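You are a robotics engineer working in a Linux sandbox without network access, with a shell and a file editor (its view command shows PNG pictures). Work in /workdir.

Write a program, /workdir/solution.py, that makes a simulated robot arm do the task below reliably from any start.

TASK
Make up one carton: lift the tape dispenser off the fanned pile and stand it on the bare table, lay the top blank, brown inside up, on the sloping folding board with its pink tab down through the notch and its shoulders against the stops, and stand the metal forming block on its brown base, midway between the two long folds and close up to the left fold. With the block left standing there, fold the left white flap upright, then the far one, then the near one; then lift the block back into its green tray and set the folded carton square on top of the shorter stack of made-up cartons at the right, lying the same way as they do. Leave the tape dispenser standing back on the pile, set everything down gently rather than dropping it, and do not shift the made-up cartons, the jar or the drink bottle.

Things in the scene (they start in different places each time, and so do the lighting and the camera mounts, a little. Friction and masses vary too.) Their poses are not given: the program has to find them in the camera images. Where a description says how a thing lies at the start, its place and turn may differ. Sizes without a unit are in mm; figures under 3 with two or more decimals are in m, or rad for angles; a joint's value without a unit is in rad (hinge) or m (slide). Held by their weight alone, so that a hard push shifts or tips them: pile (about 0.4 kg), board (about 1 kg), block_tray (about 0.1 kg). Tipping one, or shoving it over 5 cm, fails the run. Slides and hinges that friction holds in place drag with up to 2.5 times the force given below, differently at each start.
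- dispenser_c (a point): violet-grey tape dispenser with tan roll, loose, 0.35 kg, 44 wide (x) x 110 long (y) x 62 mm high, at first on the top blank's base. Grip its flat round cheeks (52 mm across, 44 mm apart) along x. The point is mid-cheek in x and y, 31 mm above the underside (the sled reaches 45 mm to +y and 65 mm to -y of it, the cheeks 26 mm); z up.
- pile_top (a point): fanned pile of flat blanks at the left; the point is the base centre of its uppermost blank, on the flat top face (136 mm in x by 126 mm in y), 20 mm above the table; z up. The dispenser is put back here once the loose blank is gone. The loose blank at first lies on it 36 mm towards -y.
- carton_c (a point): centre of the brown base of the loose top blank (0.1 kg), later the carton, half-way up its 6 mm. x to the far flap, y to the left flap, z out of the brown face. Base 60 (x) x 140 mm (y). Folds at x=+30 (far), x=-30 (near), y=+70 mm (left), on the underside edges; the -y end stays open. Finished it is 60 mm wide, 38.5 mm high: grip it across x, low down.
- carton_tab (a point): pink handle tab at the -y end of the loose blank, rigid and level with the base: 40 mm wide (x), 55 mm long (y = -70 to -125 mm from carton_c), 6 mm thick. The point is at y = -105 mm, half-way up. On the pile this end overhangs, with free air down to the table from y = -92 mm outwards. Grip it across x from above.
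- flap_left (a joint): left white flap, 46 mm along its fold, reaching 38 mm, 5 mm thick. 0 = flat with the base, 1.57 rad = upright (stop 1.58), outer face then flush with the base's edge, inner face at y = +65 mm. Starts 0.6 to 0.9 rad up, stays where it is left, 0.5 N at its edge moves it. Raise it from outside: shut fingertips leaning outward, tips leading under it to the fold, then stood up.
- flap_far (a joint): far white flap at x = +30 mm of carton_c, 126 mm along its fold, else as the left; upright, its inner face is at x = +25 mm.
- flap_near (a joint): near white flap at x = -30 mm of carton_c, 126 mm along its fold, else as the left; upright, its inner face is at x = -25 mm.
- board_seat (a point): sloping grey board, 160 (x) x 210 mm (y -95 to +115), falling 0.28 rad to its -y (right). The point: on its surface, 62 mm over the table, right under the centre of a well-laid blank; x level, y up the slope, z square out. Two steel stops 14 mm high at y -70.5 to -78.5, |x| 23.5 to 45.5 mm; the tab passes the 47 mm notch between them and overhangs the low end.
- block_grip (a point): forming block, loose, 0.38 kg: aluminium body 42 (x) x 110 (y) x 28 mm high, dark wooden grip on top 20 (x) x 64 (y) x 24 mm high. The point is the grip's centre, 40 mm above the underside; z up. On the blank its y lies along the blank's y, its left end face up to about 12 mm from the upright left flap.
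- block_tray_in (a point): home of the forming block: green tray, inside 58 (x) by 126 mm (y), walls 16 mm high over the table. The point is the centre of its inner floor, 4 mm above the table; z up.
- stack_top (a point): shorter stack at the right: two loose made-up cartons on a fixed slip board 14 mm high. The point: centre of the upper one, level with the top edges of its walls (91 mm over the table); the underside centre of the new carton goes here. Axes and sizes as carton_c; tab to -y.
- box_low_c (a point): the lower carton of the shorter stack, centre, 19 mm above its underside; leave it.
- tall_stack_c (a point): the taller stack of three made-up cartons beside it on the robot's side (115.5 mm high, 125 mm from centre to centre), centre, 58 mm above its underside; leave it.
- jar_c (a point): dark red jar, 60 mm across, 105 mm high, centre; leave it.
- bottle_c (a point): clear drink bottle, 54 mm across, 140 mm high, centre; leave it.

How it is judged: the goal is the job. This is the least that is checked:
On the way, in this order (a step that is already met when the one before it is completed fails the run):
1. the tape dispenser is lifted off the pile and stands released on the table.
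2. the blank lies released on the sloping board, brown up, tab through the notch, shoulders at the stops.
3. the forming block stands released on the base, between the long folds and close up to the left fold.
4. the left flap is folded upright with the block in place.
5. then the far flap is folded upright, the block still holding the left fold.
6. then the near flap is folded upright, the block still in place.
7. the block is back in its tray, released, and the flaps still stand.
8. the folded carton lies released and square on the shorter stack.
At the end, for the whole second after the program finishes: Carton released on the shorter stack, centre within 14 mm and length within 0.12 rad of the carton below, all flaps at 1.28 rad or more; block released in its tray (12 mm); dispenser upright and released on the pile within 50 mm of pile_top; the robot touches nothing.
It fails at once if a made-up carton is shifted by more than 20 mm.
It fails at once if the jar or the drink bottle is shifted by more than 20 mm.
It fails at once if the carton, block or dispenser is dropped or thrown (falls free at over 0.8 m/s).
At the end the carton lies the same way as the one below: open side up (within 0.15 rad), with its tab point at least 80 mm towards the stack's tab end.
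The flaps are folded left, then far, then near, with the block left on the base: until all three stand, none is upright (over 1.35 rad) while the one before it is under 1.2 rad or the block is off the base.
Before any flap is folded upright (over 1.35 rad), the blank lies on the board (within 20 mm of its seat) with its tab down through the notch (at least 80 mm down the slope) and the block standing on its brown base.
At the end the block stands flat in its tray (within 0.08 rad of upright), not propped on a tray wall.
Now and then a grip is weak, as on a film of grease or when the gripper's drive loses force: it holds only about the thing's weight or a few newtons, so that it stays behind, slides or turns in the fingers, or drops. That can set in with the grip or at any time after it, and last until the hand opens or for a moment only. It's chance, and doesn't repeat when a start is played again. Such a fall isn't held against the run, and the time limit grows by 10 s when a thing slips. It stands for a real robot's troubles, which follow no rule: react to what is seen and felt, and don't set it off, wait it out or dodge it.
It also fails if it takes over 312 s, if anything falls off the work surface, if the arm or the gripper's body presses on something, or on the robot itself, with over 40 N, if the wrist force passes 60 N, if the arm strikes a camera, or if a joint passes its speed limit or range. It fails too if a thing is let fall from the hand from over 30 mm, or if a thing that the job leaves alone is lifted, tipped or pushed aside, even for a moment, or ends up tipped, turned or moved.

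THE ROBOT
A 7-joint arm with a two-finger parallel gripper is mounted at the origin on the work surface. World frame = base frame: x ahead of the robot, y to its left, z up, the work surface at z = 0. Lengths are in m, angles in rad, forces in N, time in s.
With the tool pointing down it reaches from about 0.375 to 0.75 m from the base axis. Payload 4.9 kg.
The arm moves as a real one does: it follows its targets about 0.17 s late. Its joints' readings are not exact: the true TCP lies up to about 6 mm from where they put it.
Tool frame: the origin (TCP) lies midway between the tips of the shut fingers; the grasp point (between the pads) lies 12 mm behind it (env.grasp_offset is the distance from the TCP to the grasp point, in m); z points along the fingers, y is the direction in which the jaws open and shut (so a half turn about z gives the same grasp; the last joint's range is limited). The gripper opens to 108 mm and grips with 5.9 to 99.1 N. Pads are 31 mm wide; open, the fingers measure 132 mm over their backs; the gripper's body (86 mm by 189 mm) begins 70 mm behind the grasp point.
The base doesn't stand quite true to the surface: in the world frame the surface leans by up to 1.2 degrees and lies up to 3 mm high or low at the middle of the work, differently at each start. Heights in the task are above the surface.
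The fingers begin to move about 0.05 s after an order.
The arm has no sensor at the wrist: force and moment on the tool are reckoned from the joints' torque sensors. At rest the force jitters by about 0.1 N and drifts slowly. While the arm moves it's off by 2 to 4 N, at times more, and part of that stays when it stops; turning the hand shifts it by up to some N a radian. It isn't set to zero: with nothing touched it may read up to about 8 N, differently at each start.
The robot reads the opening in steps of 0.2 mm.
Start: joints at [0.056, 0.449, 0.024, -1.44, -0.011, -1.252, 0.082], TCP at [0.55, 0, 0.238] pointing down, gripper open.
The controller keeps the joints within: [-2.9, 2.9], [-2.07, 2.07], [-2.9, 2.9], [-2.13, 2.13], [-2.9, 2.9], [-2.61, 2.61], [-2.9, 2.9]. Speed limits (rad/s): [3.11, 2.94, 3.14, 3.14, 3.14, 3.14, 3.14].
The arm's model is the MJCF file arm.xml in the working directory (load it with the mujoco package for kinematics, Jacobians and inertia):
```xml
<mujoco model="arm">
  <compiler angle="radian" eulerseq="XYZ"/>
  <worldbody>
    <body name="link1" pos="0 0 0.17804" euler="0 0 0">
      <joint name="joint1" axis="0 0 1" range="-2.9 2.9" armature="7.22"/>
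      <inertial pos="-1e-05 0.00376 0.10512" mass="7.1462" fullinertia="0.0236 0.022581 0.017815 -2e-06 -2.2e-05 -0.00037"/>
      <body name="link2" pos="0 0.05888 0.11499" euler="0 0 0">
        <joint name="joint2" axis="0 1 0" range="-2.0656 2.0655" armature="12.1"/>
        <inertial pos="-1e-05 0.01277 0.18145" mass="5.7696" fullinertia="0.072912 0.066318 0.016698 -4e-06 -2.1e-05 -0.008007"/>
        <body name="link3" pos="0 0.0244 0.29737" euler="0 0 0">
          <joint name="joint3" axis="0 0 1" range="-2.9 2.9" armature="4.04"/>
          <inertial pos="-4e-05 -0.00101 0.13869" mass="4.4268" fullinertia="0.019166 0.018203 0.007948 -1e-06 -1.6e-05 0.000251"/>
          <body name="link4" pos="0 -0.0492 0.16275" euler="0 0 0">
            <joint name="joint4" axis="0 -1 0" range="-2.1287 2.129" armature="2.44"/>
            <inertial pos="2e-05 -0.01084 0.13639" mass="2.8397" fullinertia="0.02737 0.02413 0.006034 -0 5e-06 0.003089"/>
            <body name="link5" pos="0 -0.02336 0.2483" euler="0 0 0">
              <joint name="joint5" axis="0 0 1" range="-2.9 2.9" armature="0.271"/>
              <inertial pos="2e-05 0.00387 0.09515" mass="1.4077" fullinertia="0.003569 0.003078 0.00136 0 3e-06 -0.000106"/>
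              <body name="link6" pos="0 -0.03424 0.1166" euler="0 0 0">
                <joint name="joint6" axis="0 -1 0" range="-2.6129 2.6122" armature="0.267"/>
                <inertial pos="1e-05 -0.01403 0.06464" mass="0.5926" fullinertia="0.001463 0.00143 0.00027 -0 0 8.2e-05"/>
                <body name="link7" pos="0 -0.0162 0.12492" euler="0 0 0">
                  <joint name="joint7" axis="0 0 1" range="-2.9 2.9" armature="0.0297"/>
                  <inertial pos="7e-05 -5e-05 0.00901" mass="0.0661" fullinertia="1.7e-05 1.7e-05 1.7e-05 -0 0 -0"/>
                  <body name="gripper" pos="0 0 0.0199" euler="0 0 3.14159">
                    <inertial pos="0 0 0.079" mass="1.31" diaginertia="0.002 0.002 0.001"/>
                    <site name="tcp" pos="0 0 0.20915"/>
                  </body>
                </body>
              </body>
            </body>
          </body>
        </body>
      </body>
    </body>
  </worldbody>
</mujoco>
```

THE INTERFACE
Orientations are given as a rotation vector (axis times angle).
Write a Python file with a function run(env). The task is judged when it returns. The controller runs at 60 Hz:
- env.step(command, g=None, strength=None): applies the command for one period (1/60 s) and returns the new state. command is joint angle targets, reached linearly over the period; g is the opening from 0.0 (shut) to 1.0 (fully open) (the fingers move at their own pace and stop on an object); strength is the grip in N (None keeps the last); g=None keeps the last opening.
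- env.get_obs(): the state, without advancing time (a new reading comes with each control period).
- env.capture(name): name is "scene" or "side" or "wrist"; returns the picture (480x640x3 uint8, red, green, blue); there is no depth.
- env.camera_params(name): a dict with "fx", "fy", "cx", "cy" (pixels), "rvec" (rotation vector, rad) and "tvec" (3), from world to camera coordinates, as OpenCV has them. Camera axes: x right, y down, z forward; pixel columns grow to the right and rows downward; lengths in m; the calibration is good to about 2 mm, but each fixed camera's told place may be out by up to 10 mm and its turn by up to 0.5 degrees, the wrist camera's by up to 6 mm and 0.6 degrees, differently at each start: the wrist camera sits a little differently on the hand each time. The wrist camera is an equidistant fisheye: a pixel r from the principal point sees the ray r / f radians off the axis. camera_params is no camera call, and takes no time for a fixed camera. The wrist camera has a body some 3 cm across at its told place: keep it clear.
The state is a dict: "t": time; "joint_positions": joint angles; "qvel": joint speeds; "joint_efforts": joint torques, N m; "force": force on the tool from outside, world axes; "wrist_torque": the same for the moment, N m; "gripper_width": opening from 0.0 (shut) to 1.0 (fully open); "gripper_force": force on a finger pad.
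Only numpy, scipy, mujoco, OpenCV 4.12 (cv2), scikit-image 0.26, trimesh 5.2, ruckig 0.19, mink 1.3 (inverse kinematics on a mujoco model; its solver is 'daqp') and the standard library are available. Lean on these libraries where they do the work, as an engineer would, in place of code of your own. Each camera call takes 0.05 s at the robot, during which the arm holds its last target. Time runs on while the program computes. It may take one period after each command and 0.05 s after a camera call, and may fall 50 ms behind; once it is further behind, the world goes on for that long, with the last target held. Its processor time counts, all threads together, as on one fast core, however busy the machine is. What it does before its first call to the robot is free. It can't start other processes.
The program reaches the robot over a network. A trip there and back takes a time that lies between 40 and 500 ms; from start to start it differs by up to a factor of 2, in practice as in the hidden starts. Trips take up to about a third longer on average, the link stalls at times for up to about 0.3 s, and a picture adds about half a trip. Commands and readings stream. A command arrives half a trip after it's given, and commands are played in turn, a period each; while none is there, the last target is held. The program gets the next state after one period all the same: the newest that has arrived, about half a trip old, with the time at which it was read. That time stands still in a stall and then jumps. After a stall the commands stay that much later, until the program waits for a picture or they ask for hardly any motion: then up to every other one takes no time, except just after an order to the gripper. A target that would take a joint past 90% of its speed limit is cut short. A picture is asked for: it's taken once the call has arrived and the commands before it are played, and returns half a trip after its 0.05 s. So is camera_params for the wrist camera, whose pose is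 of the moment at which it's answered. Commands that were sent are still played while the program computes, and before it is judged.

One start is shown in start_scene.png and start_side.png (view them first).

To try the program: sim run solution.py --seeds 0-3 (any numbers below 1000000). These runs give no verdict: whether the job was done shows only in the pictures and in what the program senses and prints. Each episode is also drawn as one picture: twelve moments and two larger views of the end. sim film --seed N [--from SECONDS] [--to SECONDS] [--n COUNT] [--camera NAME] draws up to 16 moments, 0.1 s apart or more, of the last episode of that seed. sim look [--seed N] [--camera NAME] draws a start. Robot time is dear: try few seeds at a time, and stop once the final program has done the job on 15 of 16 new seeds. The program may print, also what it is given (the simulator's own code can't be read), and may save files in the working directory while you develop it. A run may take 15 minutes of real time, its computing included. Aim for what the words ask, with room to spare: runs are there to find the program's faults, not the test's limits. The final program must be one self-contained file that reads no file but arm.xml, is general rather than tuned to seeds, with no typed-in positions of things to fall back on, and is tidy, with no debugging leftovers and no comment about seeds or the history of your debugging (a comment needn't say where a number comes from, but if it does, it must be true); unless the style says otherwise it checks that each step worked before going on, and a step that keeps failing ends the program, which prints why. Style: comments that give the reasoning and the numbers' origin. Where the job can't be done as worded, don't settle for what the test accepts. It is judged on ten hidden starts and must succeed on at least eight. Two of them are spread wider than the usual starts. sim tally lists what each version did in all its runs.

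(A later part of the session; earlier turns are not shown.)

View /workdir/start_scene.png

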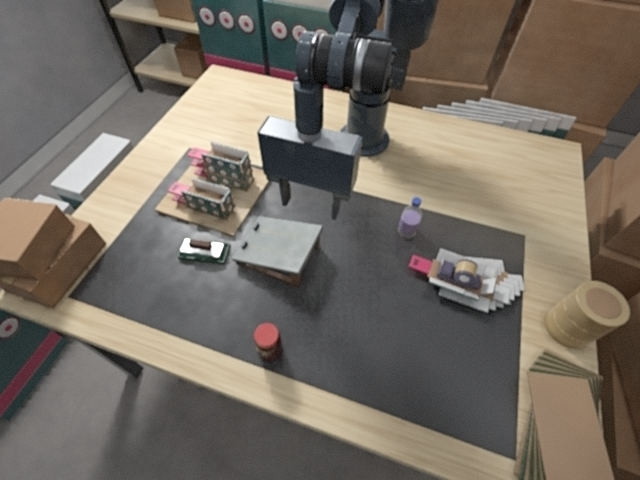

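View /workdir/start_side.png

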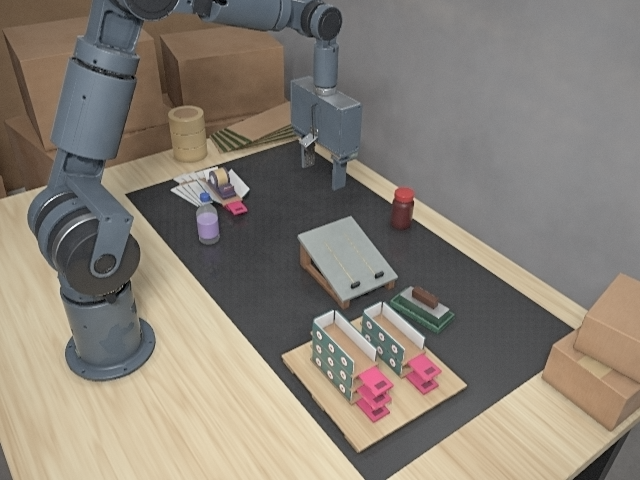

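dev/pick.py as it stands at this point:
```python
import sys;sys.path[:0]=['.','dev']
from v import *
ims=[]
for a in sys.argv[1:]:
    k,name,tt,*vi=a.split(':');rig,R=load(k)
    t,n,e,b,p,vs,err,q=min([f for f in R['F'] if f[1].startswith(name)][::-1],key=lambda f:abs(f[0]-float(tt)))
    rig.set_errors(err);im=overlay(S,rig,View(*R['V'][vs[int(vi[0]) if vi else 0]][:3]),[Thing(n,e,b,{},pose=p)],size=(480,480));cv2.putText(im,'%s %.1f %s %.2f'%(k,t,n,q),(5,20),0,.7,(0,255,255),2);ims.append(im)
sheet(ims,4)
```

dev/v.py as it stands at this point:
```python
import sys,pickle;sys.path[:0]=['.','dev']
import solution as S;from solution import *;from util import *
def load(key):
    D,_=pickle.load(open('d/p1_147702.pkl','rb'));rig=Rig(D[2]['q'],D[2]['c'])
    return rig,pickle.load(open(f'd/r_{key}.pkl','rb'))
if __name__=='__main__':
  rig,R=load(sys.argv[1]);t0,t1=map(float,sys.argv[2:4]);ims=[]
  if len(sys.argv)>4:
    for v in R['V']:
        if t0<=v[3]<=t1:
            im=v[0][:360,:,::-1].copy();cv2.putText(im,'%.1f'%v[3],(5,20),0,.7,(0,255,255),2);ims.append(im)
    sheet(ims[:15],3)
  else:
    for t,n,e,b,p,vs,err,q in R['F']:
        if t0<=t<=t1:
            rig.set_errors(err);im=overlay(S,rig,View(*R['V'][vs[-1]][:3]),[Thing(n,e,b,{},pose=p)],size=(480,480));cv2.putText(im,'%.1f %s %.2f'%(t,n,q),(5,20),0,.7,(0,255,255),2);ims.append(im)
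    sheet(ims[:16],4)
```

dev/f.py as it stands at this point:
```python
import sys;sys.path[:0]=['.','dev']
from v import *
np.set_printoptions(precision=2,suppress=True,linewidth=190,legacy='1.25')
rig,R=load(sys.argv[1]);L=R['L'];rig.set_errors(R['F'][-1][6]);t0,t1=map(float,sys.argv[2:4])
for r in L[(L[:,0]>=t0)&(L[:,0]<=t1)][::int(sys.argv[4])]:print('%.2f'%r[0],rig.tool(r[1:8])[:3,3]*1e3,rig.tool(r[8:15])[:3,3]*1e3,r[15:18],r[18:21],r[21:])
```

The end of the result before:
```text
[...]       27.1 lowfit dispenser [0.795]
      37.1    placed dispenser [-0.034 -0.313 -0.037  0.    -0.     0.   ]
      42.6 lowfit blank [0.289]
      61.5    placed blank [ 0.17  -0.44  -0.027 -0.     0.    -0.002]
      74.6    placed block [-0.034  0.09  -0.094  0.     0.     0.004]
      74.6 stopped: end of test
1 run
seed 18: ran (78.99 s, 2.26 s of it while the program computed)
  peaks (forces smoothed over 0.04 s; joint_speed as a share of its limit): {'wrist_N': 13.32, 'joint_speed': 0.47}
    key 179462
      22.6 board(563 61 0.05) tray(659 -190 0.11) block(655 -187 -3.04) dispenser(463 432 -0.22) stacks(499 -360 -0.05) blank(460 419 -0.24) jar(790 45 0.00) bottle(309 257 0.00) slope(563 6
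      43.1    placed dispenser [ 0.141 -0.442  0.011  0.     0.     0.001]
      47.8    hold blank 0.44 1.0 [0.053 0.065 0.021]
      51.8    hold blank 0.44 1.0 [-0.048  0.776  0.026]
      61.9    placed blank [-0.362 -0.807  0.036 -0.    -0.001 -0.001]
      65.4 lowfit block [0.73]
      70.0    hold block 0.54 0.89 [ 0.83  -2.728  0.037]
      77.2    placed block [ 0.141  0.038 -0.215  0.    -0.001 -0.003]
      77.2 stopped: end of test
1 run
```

```bash
cd /workdir; python dev/pick.py 133141:dis:21 133141:bla:21 133141:dis:27.3 134032:dis:131.9 147029:bla:21 147029:bla:42.6 134032:blo:98.1 179462:blo:65.4; cp m.png m2.png; python - <<'E'
import sys;sys.path[:0]=['.','dev']
from v import *
R=load(133141)[1];ims=[v[0][:360,:,::-1] for v in R['V'] if 18<v[3]<38];print([v[3] for v in R['V']])
ims+=[load(138312)[1]['V'][0][0][:360,:,::-1],R['V'][0][0][:360,:,::-1]]
sheet(ims)
E
python dev/f.py 133141 23.5 29 12
```

View /workdir/m.png

View /workdir/m2.png

```text
[np.float64(2.1833), np.float64(5.6833), np.float64(8.325), np.float64(11.3), np.float64(13.925), np.float64(16.1667), np.float64(18.3833), np.float64(21.0), np.float64(23.7833), np.float64(27.325), np.float64(28.5417), np.float64(29.0083), np.float64(35.4667), np.float64(37.0333), np.float64(39.45), np.float64(41.5417), np.float64(43.7667), np.float64(46.4667), np.float64(48.5), np.float64(50.5083), np.float64(53.025), np.float64(54.9083)]
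23.50 [273.76 160.04 245.64] [273.77 160.01 245.37] [-5.16  1.2  -2.78] [ 0.44  0.61 -0.54] [0.39 0.  ]
23.86 [273.99 160.44 245.41] [273.76 160.05 245.62] [-5.46  1.21 -2.91] [ 0.45  0.62 -0.56] [0.39 0.  ]
24.07 [286.44 182.66 232.59] [273.79 160.14 245.54] [-6.   0.7 -2.2] [ 0.35  0.7  -0.58] [17.06  0.  ]
24.27 [315.78 235.04 202.37] [283.2  176.2  237.33] [-6.52 -3.3  -0.86] [-0.2   0.77 -0.54] [43.23  0.  ]
24.47 [346.35 289.59 170.9 ] [308.64 222.15 211.22] [-6.42 -2.29 -1.53] [-0.13  0.74 -0.53] [57.58  0.  ]
24.67 [376.69 343.76 139.65] [339.06 274.7  179.57] [-4.9  -1.57 -1.28] [-0.07  0.58 -0.43] [57.96  0.  ]
24.87 [394.93 376.32 120.87] [368.93 329.15 147.88] [-5.42 -0.39 -2.6 ] [ 0.17  0.59 -0.51] [57.96  0.  ]
25.07 [396.18 378.54 119.51] [389.83 368.05 122.89] [-4.1   0.41 -2.67] [ 0.2   0.45 -0.42] [57.96  0.  ]
25.27 [396.17 378.54 111.17] [395.05 377.39 119.43] [-5.01 -1.69 -1.48] [-0.03  0.53 -0.4 ] [57.96  0.  ]
25.47 [396.14 378.52  88.59] [396.96 379.29 115.52] [-5.4  -1.32  0.25] [-0.13  0.65 -0.45] [57.96  0.  ]
25.67 [396.11 378.51  64.77] [396.29 378.64  94.38] [-4.19 -1.13 -1.11] [-0.04  0.49 -0.35] [57.96  0.  ]
25.87 [396.09 378.5   50.54] [397.39 378.04  70.97] [-2.45 -0.98 -0.04] [-0.1   0.07 -0.36] [57.96  1.03]
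26.07 [396.09 378.5   49.59] [396.43 377.6   53.3 ] [-1.79 -1.13  0.08] [-0.09 -0.09 -0.36] [57.96  1.32]
26.25 [396.09 378.5   49.59] [396.47 378.07  50.33] [-2.59 -2.36  1.59] [-0.37  0.07 -0.41] [57.96  1.51]
26.47 [396.09 378.5   49.59] [396.24 378.44  50.02] [-2.63 -2.25  1.21] [-0.38  0.05 -0.41] [57.96  1.56]
26.67 [396.09 378.5   49.59] [396.19 378.58  49.76] [-2.62 -2.12  1.73] [-0.3   0.04 -0.43] [57.96  1.68]
26.87 [396.09 378.5   49.59] [396.07 378.77  49.6 ] [-5.92 -1.64  4.67] [-0.22  0.51 -0.63] [44.2  35.83]
27.07 [396.09 378.5   49.59] [396.06 378.78  49.6 ] [-3.64 -2.62  3.5 ] [-0.42  0.24 -0.55] [44.2  34.74]
27.43 [396.09 378.5   49.89] [396.06 378.78  49.6 ] [-3.55 -2.56  3.42] [-0.42  0.23 -0.53] [44.2  34.74]
27.62 [396.13 378.54  55.91] [396.06 378.78  49.6 ] [-2.77 -1.82  2.84] [-0.25  0.07 -0.54] [44.2  34.74]
27.83 [396.12 378.52  63.56] [394.32 377.8   52.4 ] [-4.95 -0.42 -6.2 ] [ 0.18  0.52 -0.45] [44.2  34.76]
28.03 [396.11 378.51  64.59] [395.41 379.05  61.58] [-5.36 -0.5  -6.57] [ 0.31  0.5  -0.47] [44.2  34.76]
28.23 [396.11 378.51  64.59] [395.52 379.06  64.24] [-4.82 -0.37 -7.11] [ 0.35  0.45 -0.44] [44.2  34.76]
```

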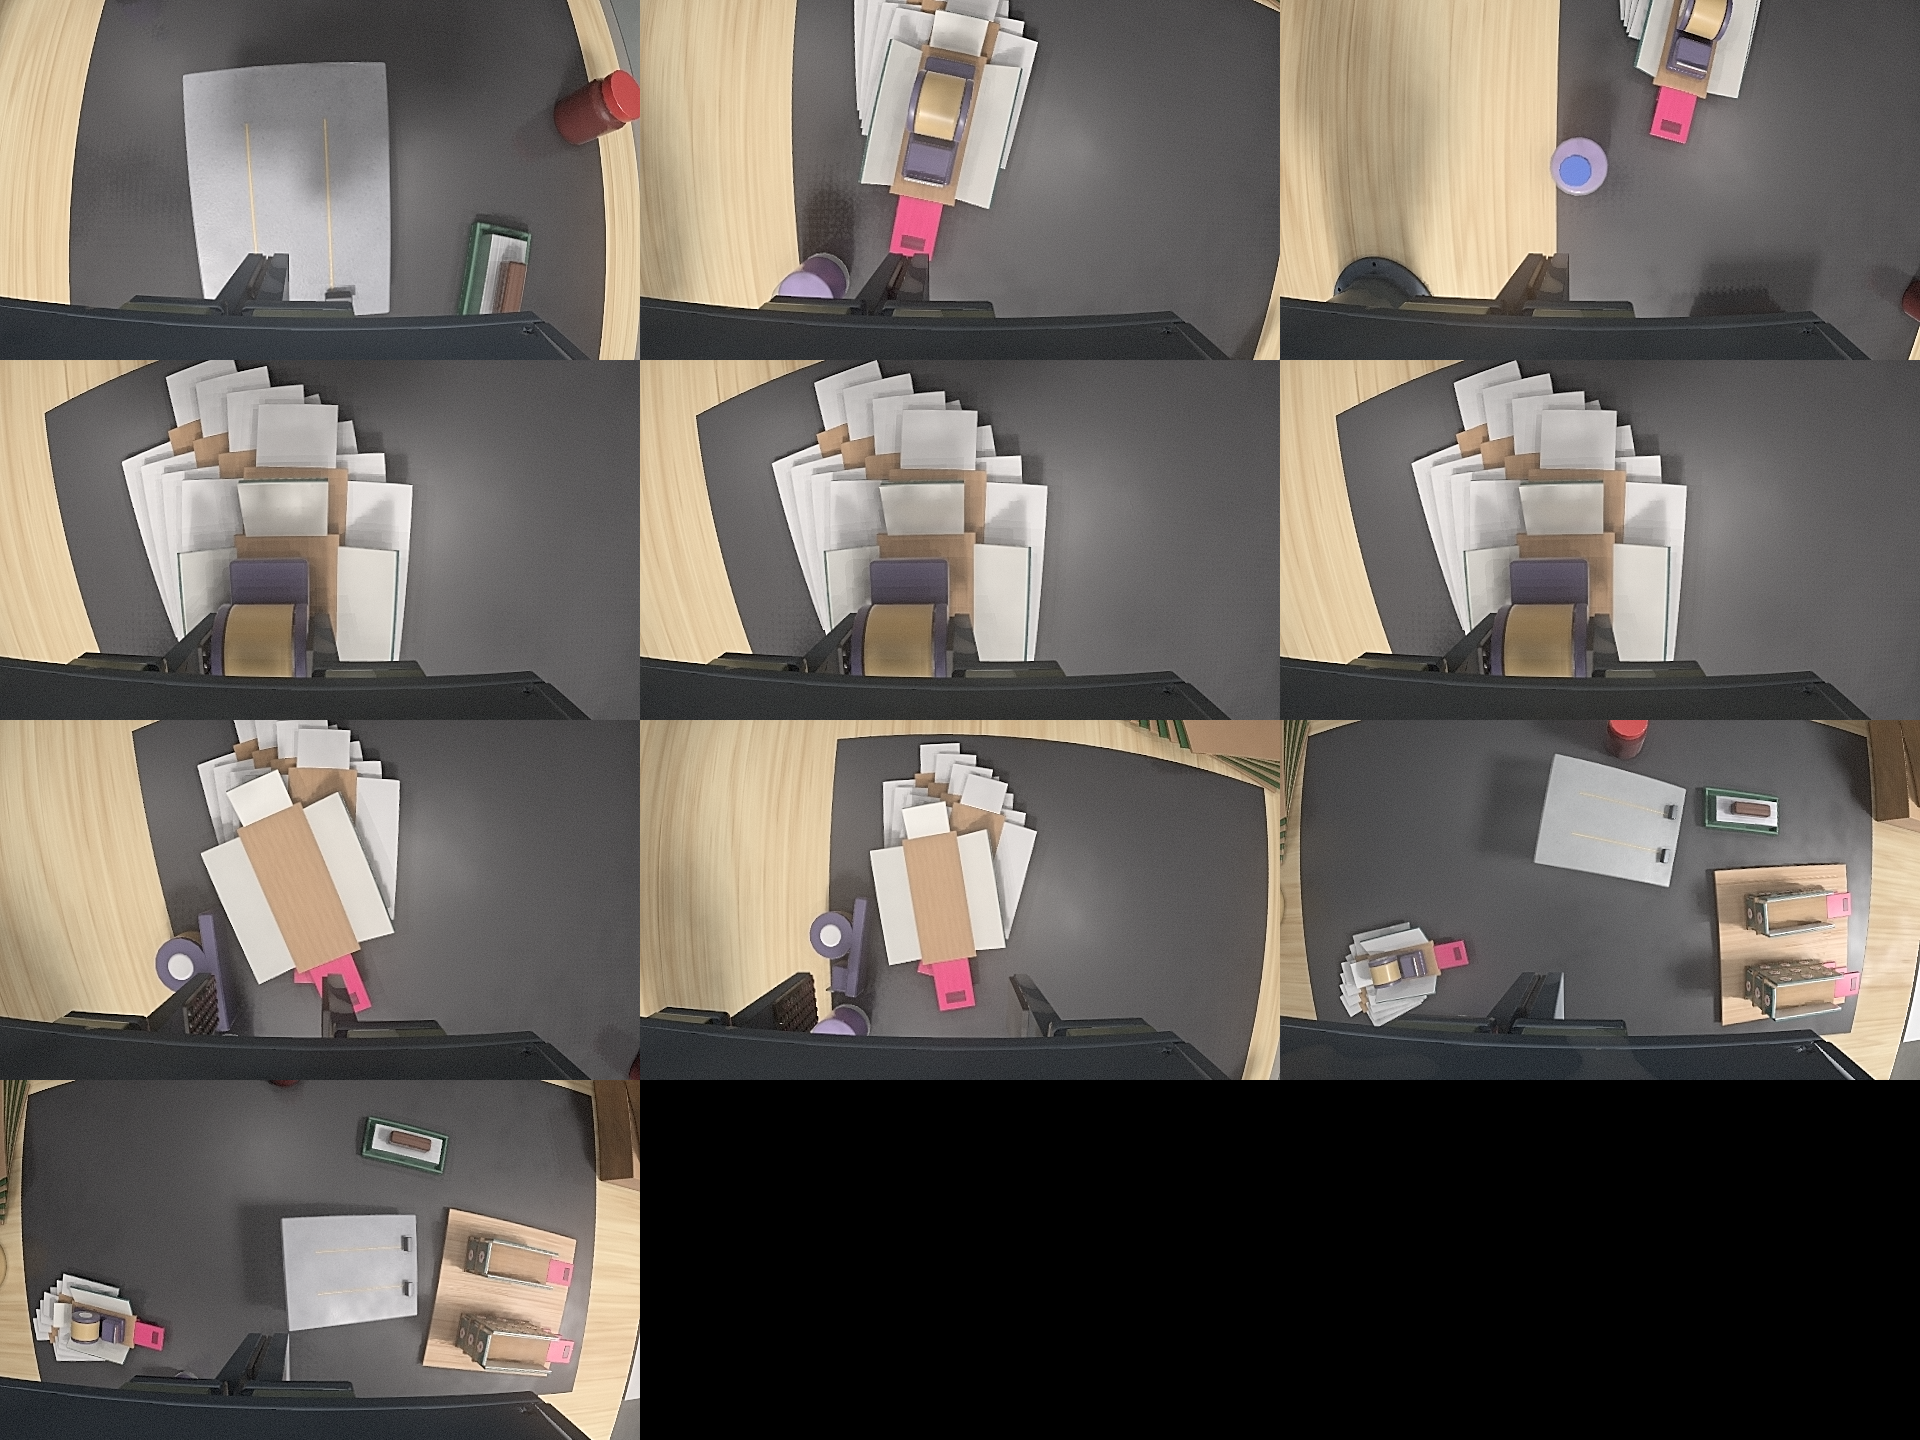

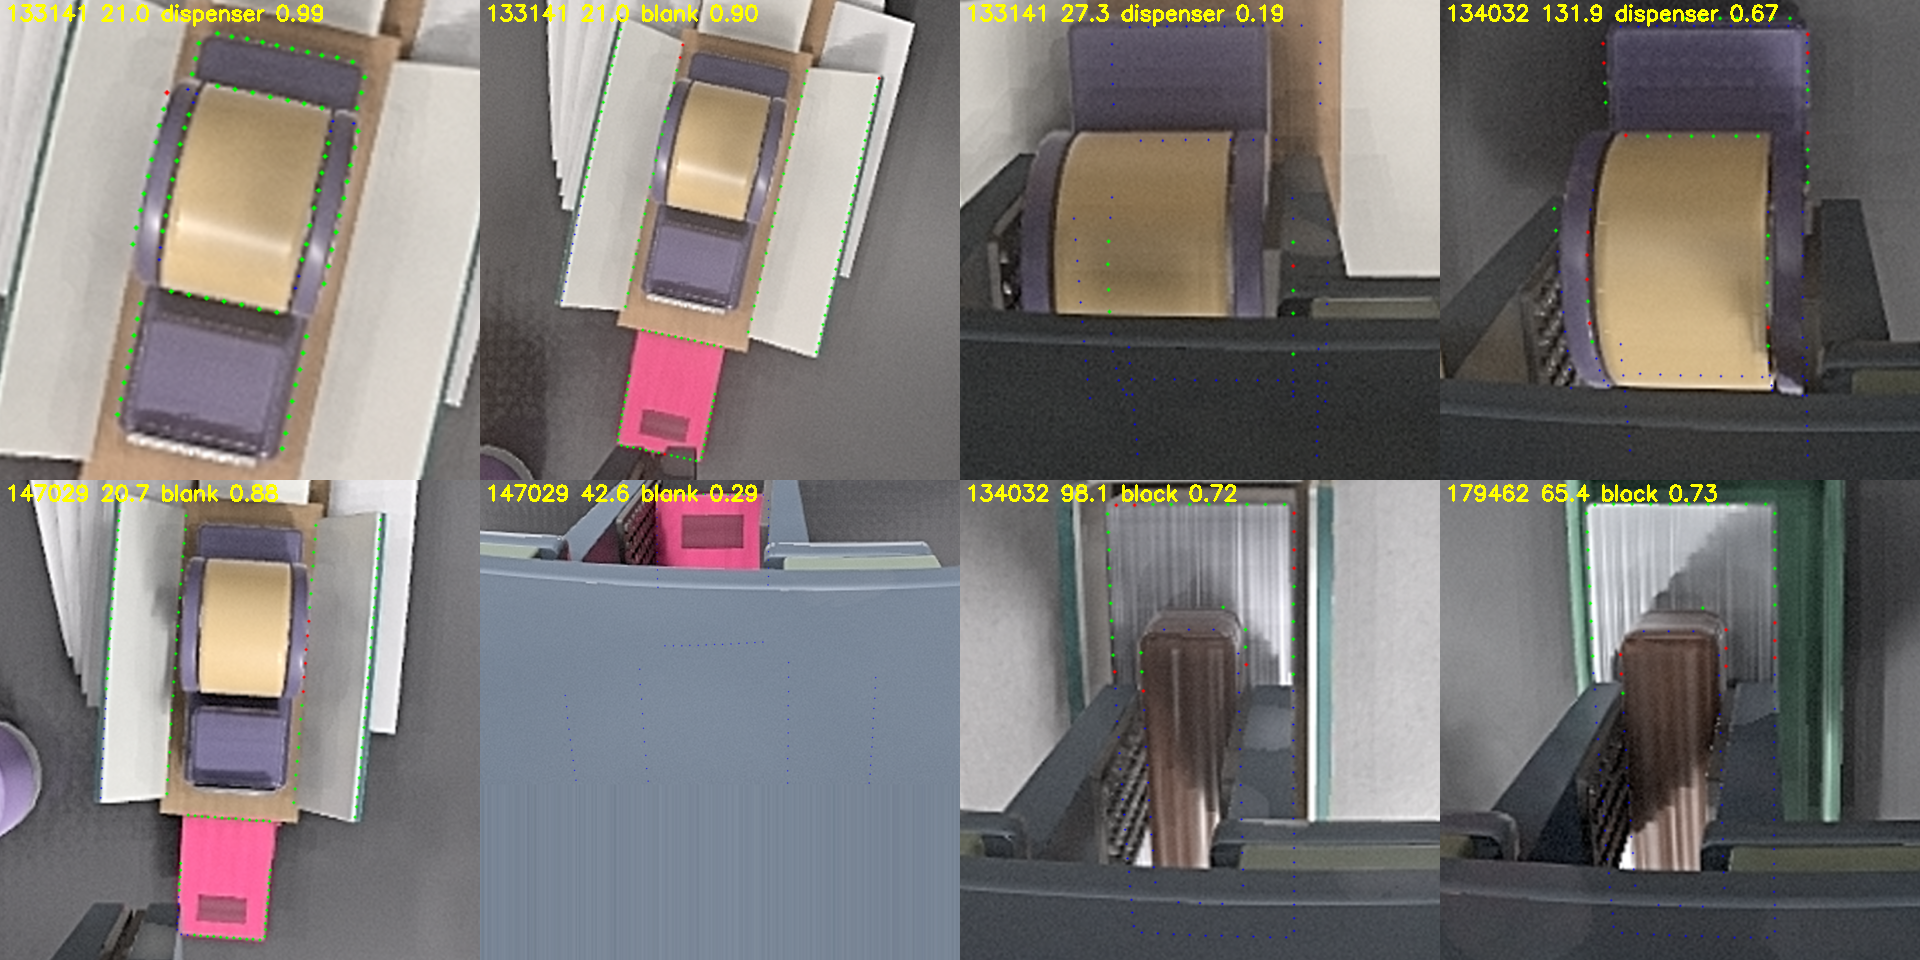

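```bash
cd /workdir; python dev/f.py 133141 29 34.6 9; python - <<'E'
import sys,glob;sys.path[:0]=['.','dev']
from v import *
np.set_printoptions(precision=2,suppress=True,linewidth=190,legacy='1.25')
print(load(133141)[1]['F'][-1][6]*np.r_[[1000]*7,1,1,1,[1000]*3,1,1000,1000])
ims=[]
for f in glob.glob('d/r_*'):
    rig,R=load(f[4:-4]);v=View(*R['V'][0][:3]);m=paint_mask(v.image,'yellow');b=make_board();ps=search(rig,v,b,TABLE)
    b.pose=ps[0];b.views=[v];q=fit(rig,[b]);P=rig.pixels(apply(inv(rig.camera(v))@b.pose,b.edges['point'][b.edges['line']])).round().astype(int).clip(0,479)
    print(f,m.sum(),offset(TABLE,ps[0])[[0,1,5]],np.array(q),m[P[:,1],P[:,0]].mean().round(2))
    if '138312' in f: im=v.image[...,::-1].copy();im[m]=(0,0,255);cv2.imwrite('m.png',cv2.resize(im,None,fx=2,fy=2))
E
```

View /workdir/m.png

```text
29.01 [396.11 378.51  64.59] [396.07 378.54  64.58] [-4.94 -0.   -7.57] [ 0.43  0.46 -0.46] [44.2  34.76]
29.16 [396.11 378.51  64.59] [396.09 378.52  64.58] [-5.04  0.06 -7.43] [ 0.42  0.45 -0.47] [44.2  34.76]
29.31 [-414.52 -446.26 -316.45] [395.98 378.35  64.65] [-3.25  2.08 -7.44] [ 0.68  0.24 -0.45] [44.39 11.92]
29.46 [-434.35 -478.23 -366.45] [358.06 335.04  70.3 ] [ 1.24  5.78 -8.  ] [ 1.05 -0.34 -0.34] [44.2  11.94]
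29.61 [391.66 373.52  63.16] [322.28 293.21 122.55] [ -9.85  -6.47 -11.09] [-0.64  1.38 -0.4 ] [44.2 12. ]
29.76 [396.07 378.46  61.66] [345.43 317.53 188.83] [-11.04  -7.33   3.1 ] [-0.78  1.53 -0.4 ] [44.2 12. ]
29.91 [394.95 377.13  63.84] [379.72 358.03 130.98] [-0.66  3.32 -2.23] [ 0.33  0.29 -0.32] [44.2 12. ]
30.06 [391.9  373.49  69.8 ] [390.35 372.33  62.26] [ -4.52  -0.23 -11.35] [ 0.09  0.54 -0.39] [44.2 12. ]
30.21 [388.29 369.2   76.84] [392.78 373.62  64.99] [-4.18 -0.92 -8.31] [ 0.33  0.35 -0.37] [44.2 12. ]
30.36 [384.69 364.9   83.88] [391.59 372.55  76.2 ] [-5.21 -0.42 -8.17] [ 0.4   0.5  -0.44] [44.2 12. ]
30.51 [381.08 360.61  90.92] [387.52 368.13  81.7 ] [-4.71  0.97 -7.34] [ 0.42  0.52 -0.44] [44.2 12. ]
30.66 [377.48 356.32  97.96] [383.74 363.45  87.21] [-4.98  1.47 -6.29] [ 0.37  0.63 -0.47] [44.2 12. ]
30.81 [373.87 352.02 105.  ] [380.03 359.11  93.69] [-4.7   1.03 -6.05] [ 0.28  0.65 -0.43] [44.2 12. ]
30.96 [370.27 347.73 112.04] [376.32 354.87 100.53] [-5.11  1.25 -7.06] [ 0.36  0.68 -0.46] [44.2 12. ]
31.11 [366.66 343.43 119.08] [372.44 350.94 107.44] [-5.21 -0.04 -8.01] [ 0.21  0.71 -0.42] [44.2 12. ]
31.25 [363.05 339.14 126.12] [369.07 346.79 114.05] [-4.44  0.07 -8.11] [ 0.22  0.63 -0.34] [44.2 12. ]
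31.41 [359.45 334.84 133.16] [365.52 341.71 121.51] [-3.79  1.09 -6.16] [ 0.16  0.64 -0.32] [44.2 12. ]
31.55 [355.85 330.55 140.2 ] [362.07 337.99 128.19] [-3.61  0.2  -6.55] [ 0.03  0.65 -0.26] [44.2 12. ]
31.70 [352.24 326.25 147.24] [358.72 333.52 135.27] [-5.09  0.51 -6.1 ] [ 0.02  0.89 -0.39] [44.2 12. ]
31.85 [348.63 321.96 154.27] [355.08 329.12 142.26] [-3.72 -0.07 -5.92] [-0.11  0.73 -0.27] [44.2 12. ]
32.00 [345.03 317.67 161.33] [351.27 324.97 149.23] [-3.69  0.21 -6.08] [-0.1   0.77 -0.25] [44.2 12. ]
32.16 [341.51 313.47 168.26] [347.39 320.47 156.63] [-4.12  0.31 -7.01] [-0.06  0.84 -0.27] [44.2 12. ]
32.31 [339.23 310.75 172.68] [343.78 316.17 163.67] [-4.28  0.26 -8.1 ] [-0.01  0.88 -0.29] [44.2 12. ]
32.46 [338.81 310.26 173.47] [340.69 312.35 169.9 ] [-4.21  0.12 -6.1 ] [-0.15  0.93 -0.26] [44.2 12. ]
32.61 [338.81 310.26 173.47] [338.97 310.91 172.92] [-4.56 -0.07 -6.  ] [-0.24  0.99 -0.28] [44.2 12. ]
32.75 [338.81 310.26 173.47] [339.02 310.89 173.51] [-4.7  -0.31 -3.18] [-0.11  0.88 -0.29] [55.64  0.  ]
32.91 [338.7  310.13 174.05] [339.16 310.31 173.46] [-5.13 -0.4  -3.11] [-0.12  0.94 -0.32] [57.96  0.  ]
33.06 [337.26 308.52 181.57] [339.1  310.23 173.51] [-4.95 -0.54 -3.19] [-0.15  0.93 -0.32] [57.96  0.  ]
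33.21 [334.2  305.11 197.49] [338.18 309.29 176.18] [-5.36  0.05 -3.91] [-0.05  0.99 -0.35] [57.96  0.  ]
33.35 [330.9  301.41 214.72] [335.75 307.56 186.22] [-4.8   1.13 -3.92] [ 0.1   0.91 -0.32] [57.96  0.  ]
33.51 [328.42 298.64 227.65] [332.18 303.92 203.43] [-4.7   0.62 -2.69] [-0.02  0.9  -0.31] [57.96  0.  ]
33.66 [327.75 297.89 231.11] [329.53 300.76 219.76] [-4.42 -0.22 -2.79] [-0.09  0.82 -0.27] [57.96  0.  ]
33.81 [328.11 298.15 230.25] [328.42 298.69 229.16] [-4.28  0.09 -3.66] [ 0.02  0.8  -0.27] [57.96  0.  ]
33.95 [336.59 302.89 215.56] [327.99 297.67 230.36] [-4.38  0.04 -4.11] [ 0.01  0.81 -0.28] [57.96  0.  ]
34.11 [355.11 313.35 183.  ] [329.75 299.58 226.8 ] [-6.36 -1.38 -1.95] [-0.18  1.02 -0.32] [57.96  0.  ]
34.26 [364.6  318.73 166.31] [343.65 308.11 207.06] [-5.49 -1.61  1.16] [-0.4   0.9  -0.36] [57.96  0.  ]
34.41 [365.17 319.04 165.31] [358.91 315.37 176.97] [-3.68 -0.86 -3.14] [-0.04  0.5  -0.37] [57.96  0.  ]
34.56 [365.17 319.04 165.31] [363.56 317.9  164.41] [-4.16  0.01 -2.95] [ 0.16  0.47 -0.41] [57.96  0.  ]
[  0.45  -3.83  -5.32   8.57   4.86   1.94   1.39  -9.04  -7.44  -1.48  -5.76   0.17   4.08   1.02 -12.55   8.12]
d/r_187172.pkl 1767 [ 465.04 -101.57    0.05] [1.] 1.0
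d/r_180844.pkl 1052 [430.66 -81.24   0.21] [1.] 0.83
d/r_147029.pkl 1922 [ 460.66 -113.76   -0.21] [1.] 1.0
d/r_207110.pkl 1789 [590.04  93.43   0.05] [0.88] 1.0
d/r_192124.pkl 1373 [650.16  56.86   0.1 ] [0.94] 1.0
d/r_179462.pkl 1381 [555.04  58.43   0.05] [1.] 1.0
d/r_191175.pkl 1800 [490.04  43.43   0.05] [1.] 0.97
d/r_138312.pkl 1385 [620.37 -60.31  -0.16] [0.72] 0.86
d/r_194851.pkl 1127 [465.04 -48.43  -0.05] [0.95] 0.89
d/r_177369.pkl 2848 [450.37  49.69  -0.16] [1.] 1.0
d/r_176416.pkl 1553 [485.04   1.57  -0.05] [1.] 1.0
d/r_177500.pkl 1304 [565.16  13.14  -0.1 ] [1.] 0.98
d/r_145987.pkl 1099 [440.16   8.14  -0.1 ] [1.] 0.89
d/r_147702.pkl 1214 [420.16  18.14  -0.1 ] [1.] 1.0
d/r_151807.pkl 1456 [515.16 -28.14   0.1 ] [1.] 1.0
d/r_176361.pkl 1563 [495.16 -46.86  -0.1 ] [1.] 1.0
d/r_188554.pkl 1051 [615.37 105.31   0.16] [0.86] 0.97
d/r_157366.pkl 2253 [585. -10.   0.] [0.91] 1.0
d/r_133141.pkl 970 [495.04 -91.57   0.05] [0.99] 0.94
d/r_158345.pkl 3130 [540.37 -54.69   0.16] [1.] 1.0
d/r_220446.pkl 2234 [465.16 108.14  -0.1 ] [1.] 1.0
d/r_177903.pkl 2658 [560.04  58.43   0.05] [1.] 1.0
d/r_134032.pkl 1668 [420.16 -33.14   0.1 ] [1.] 1.0
```

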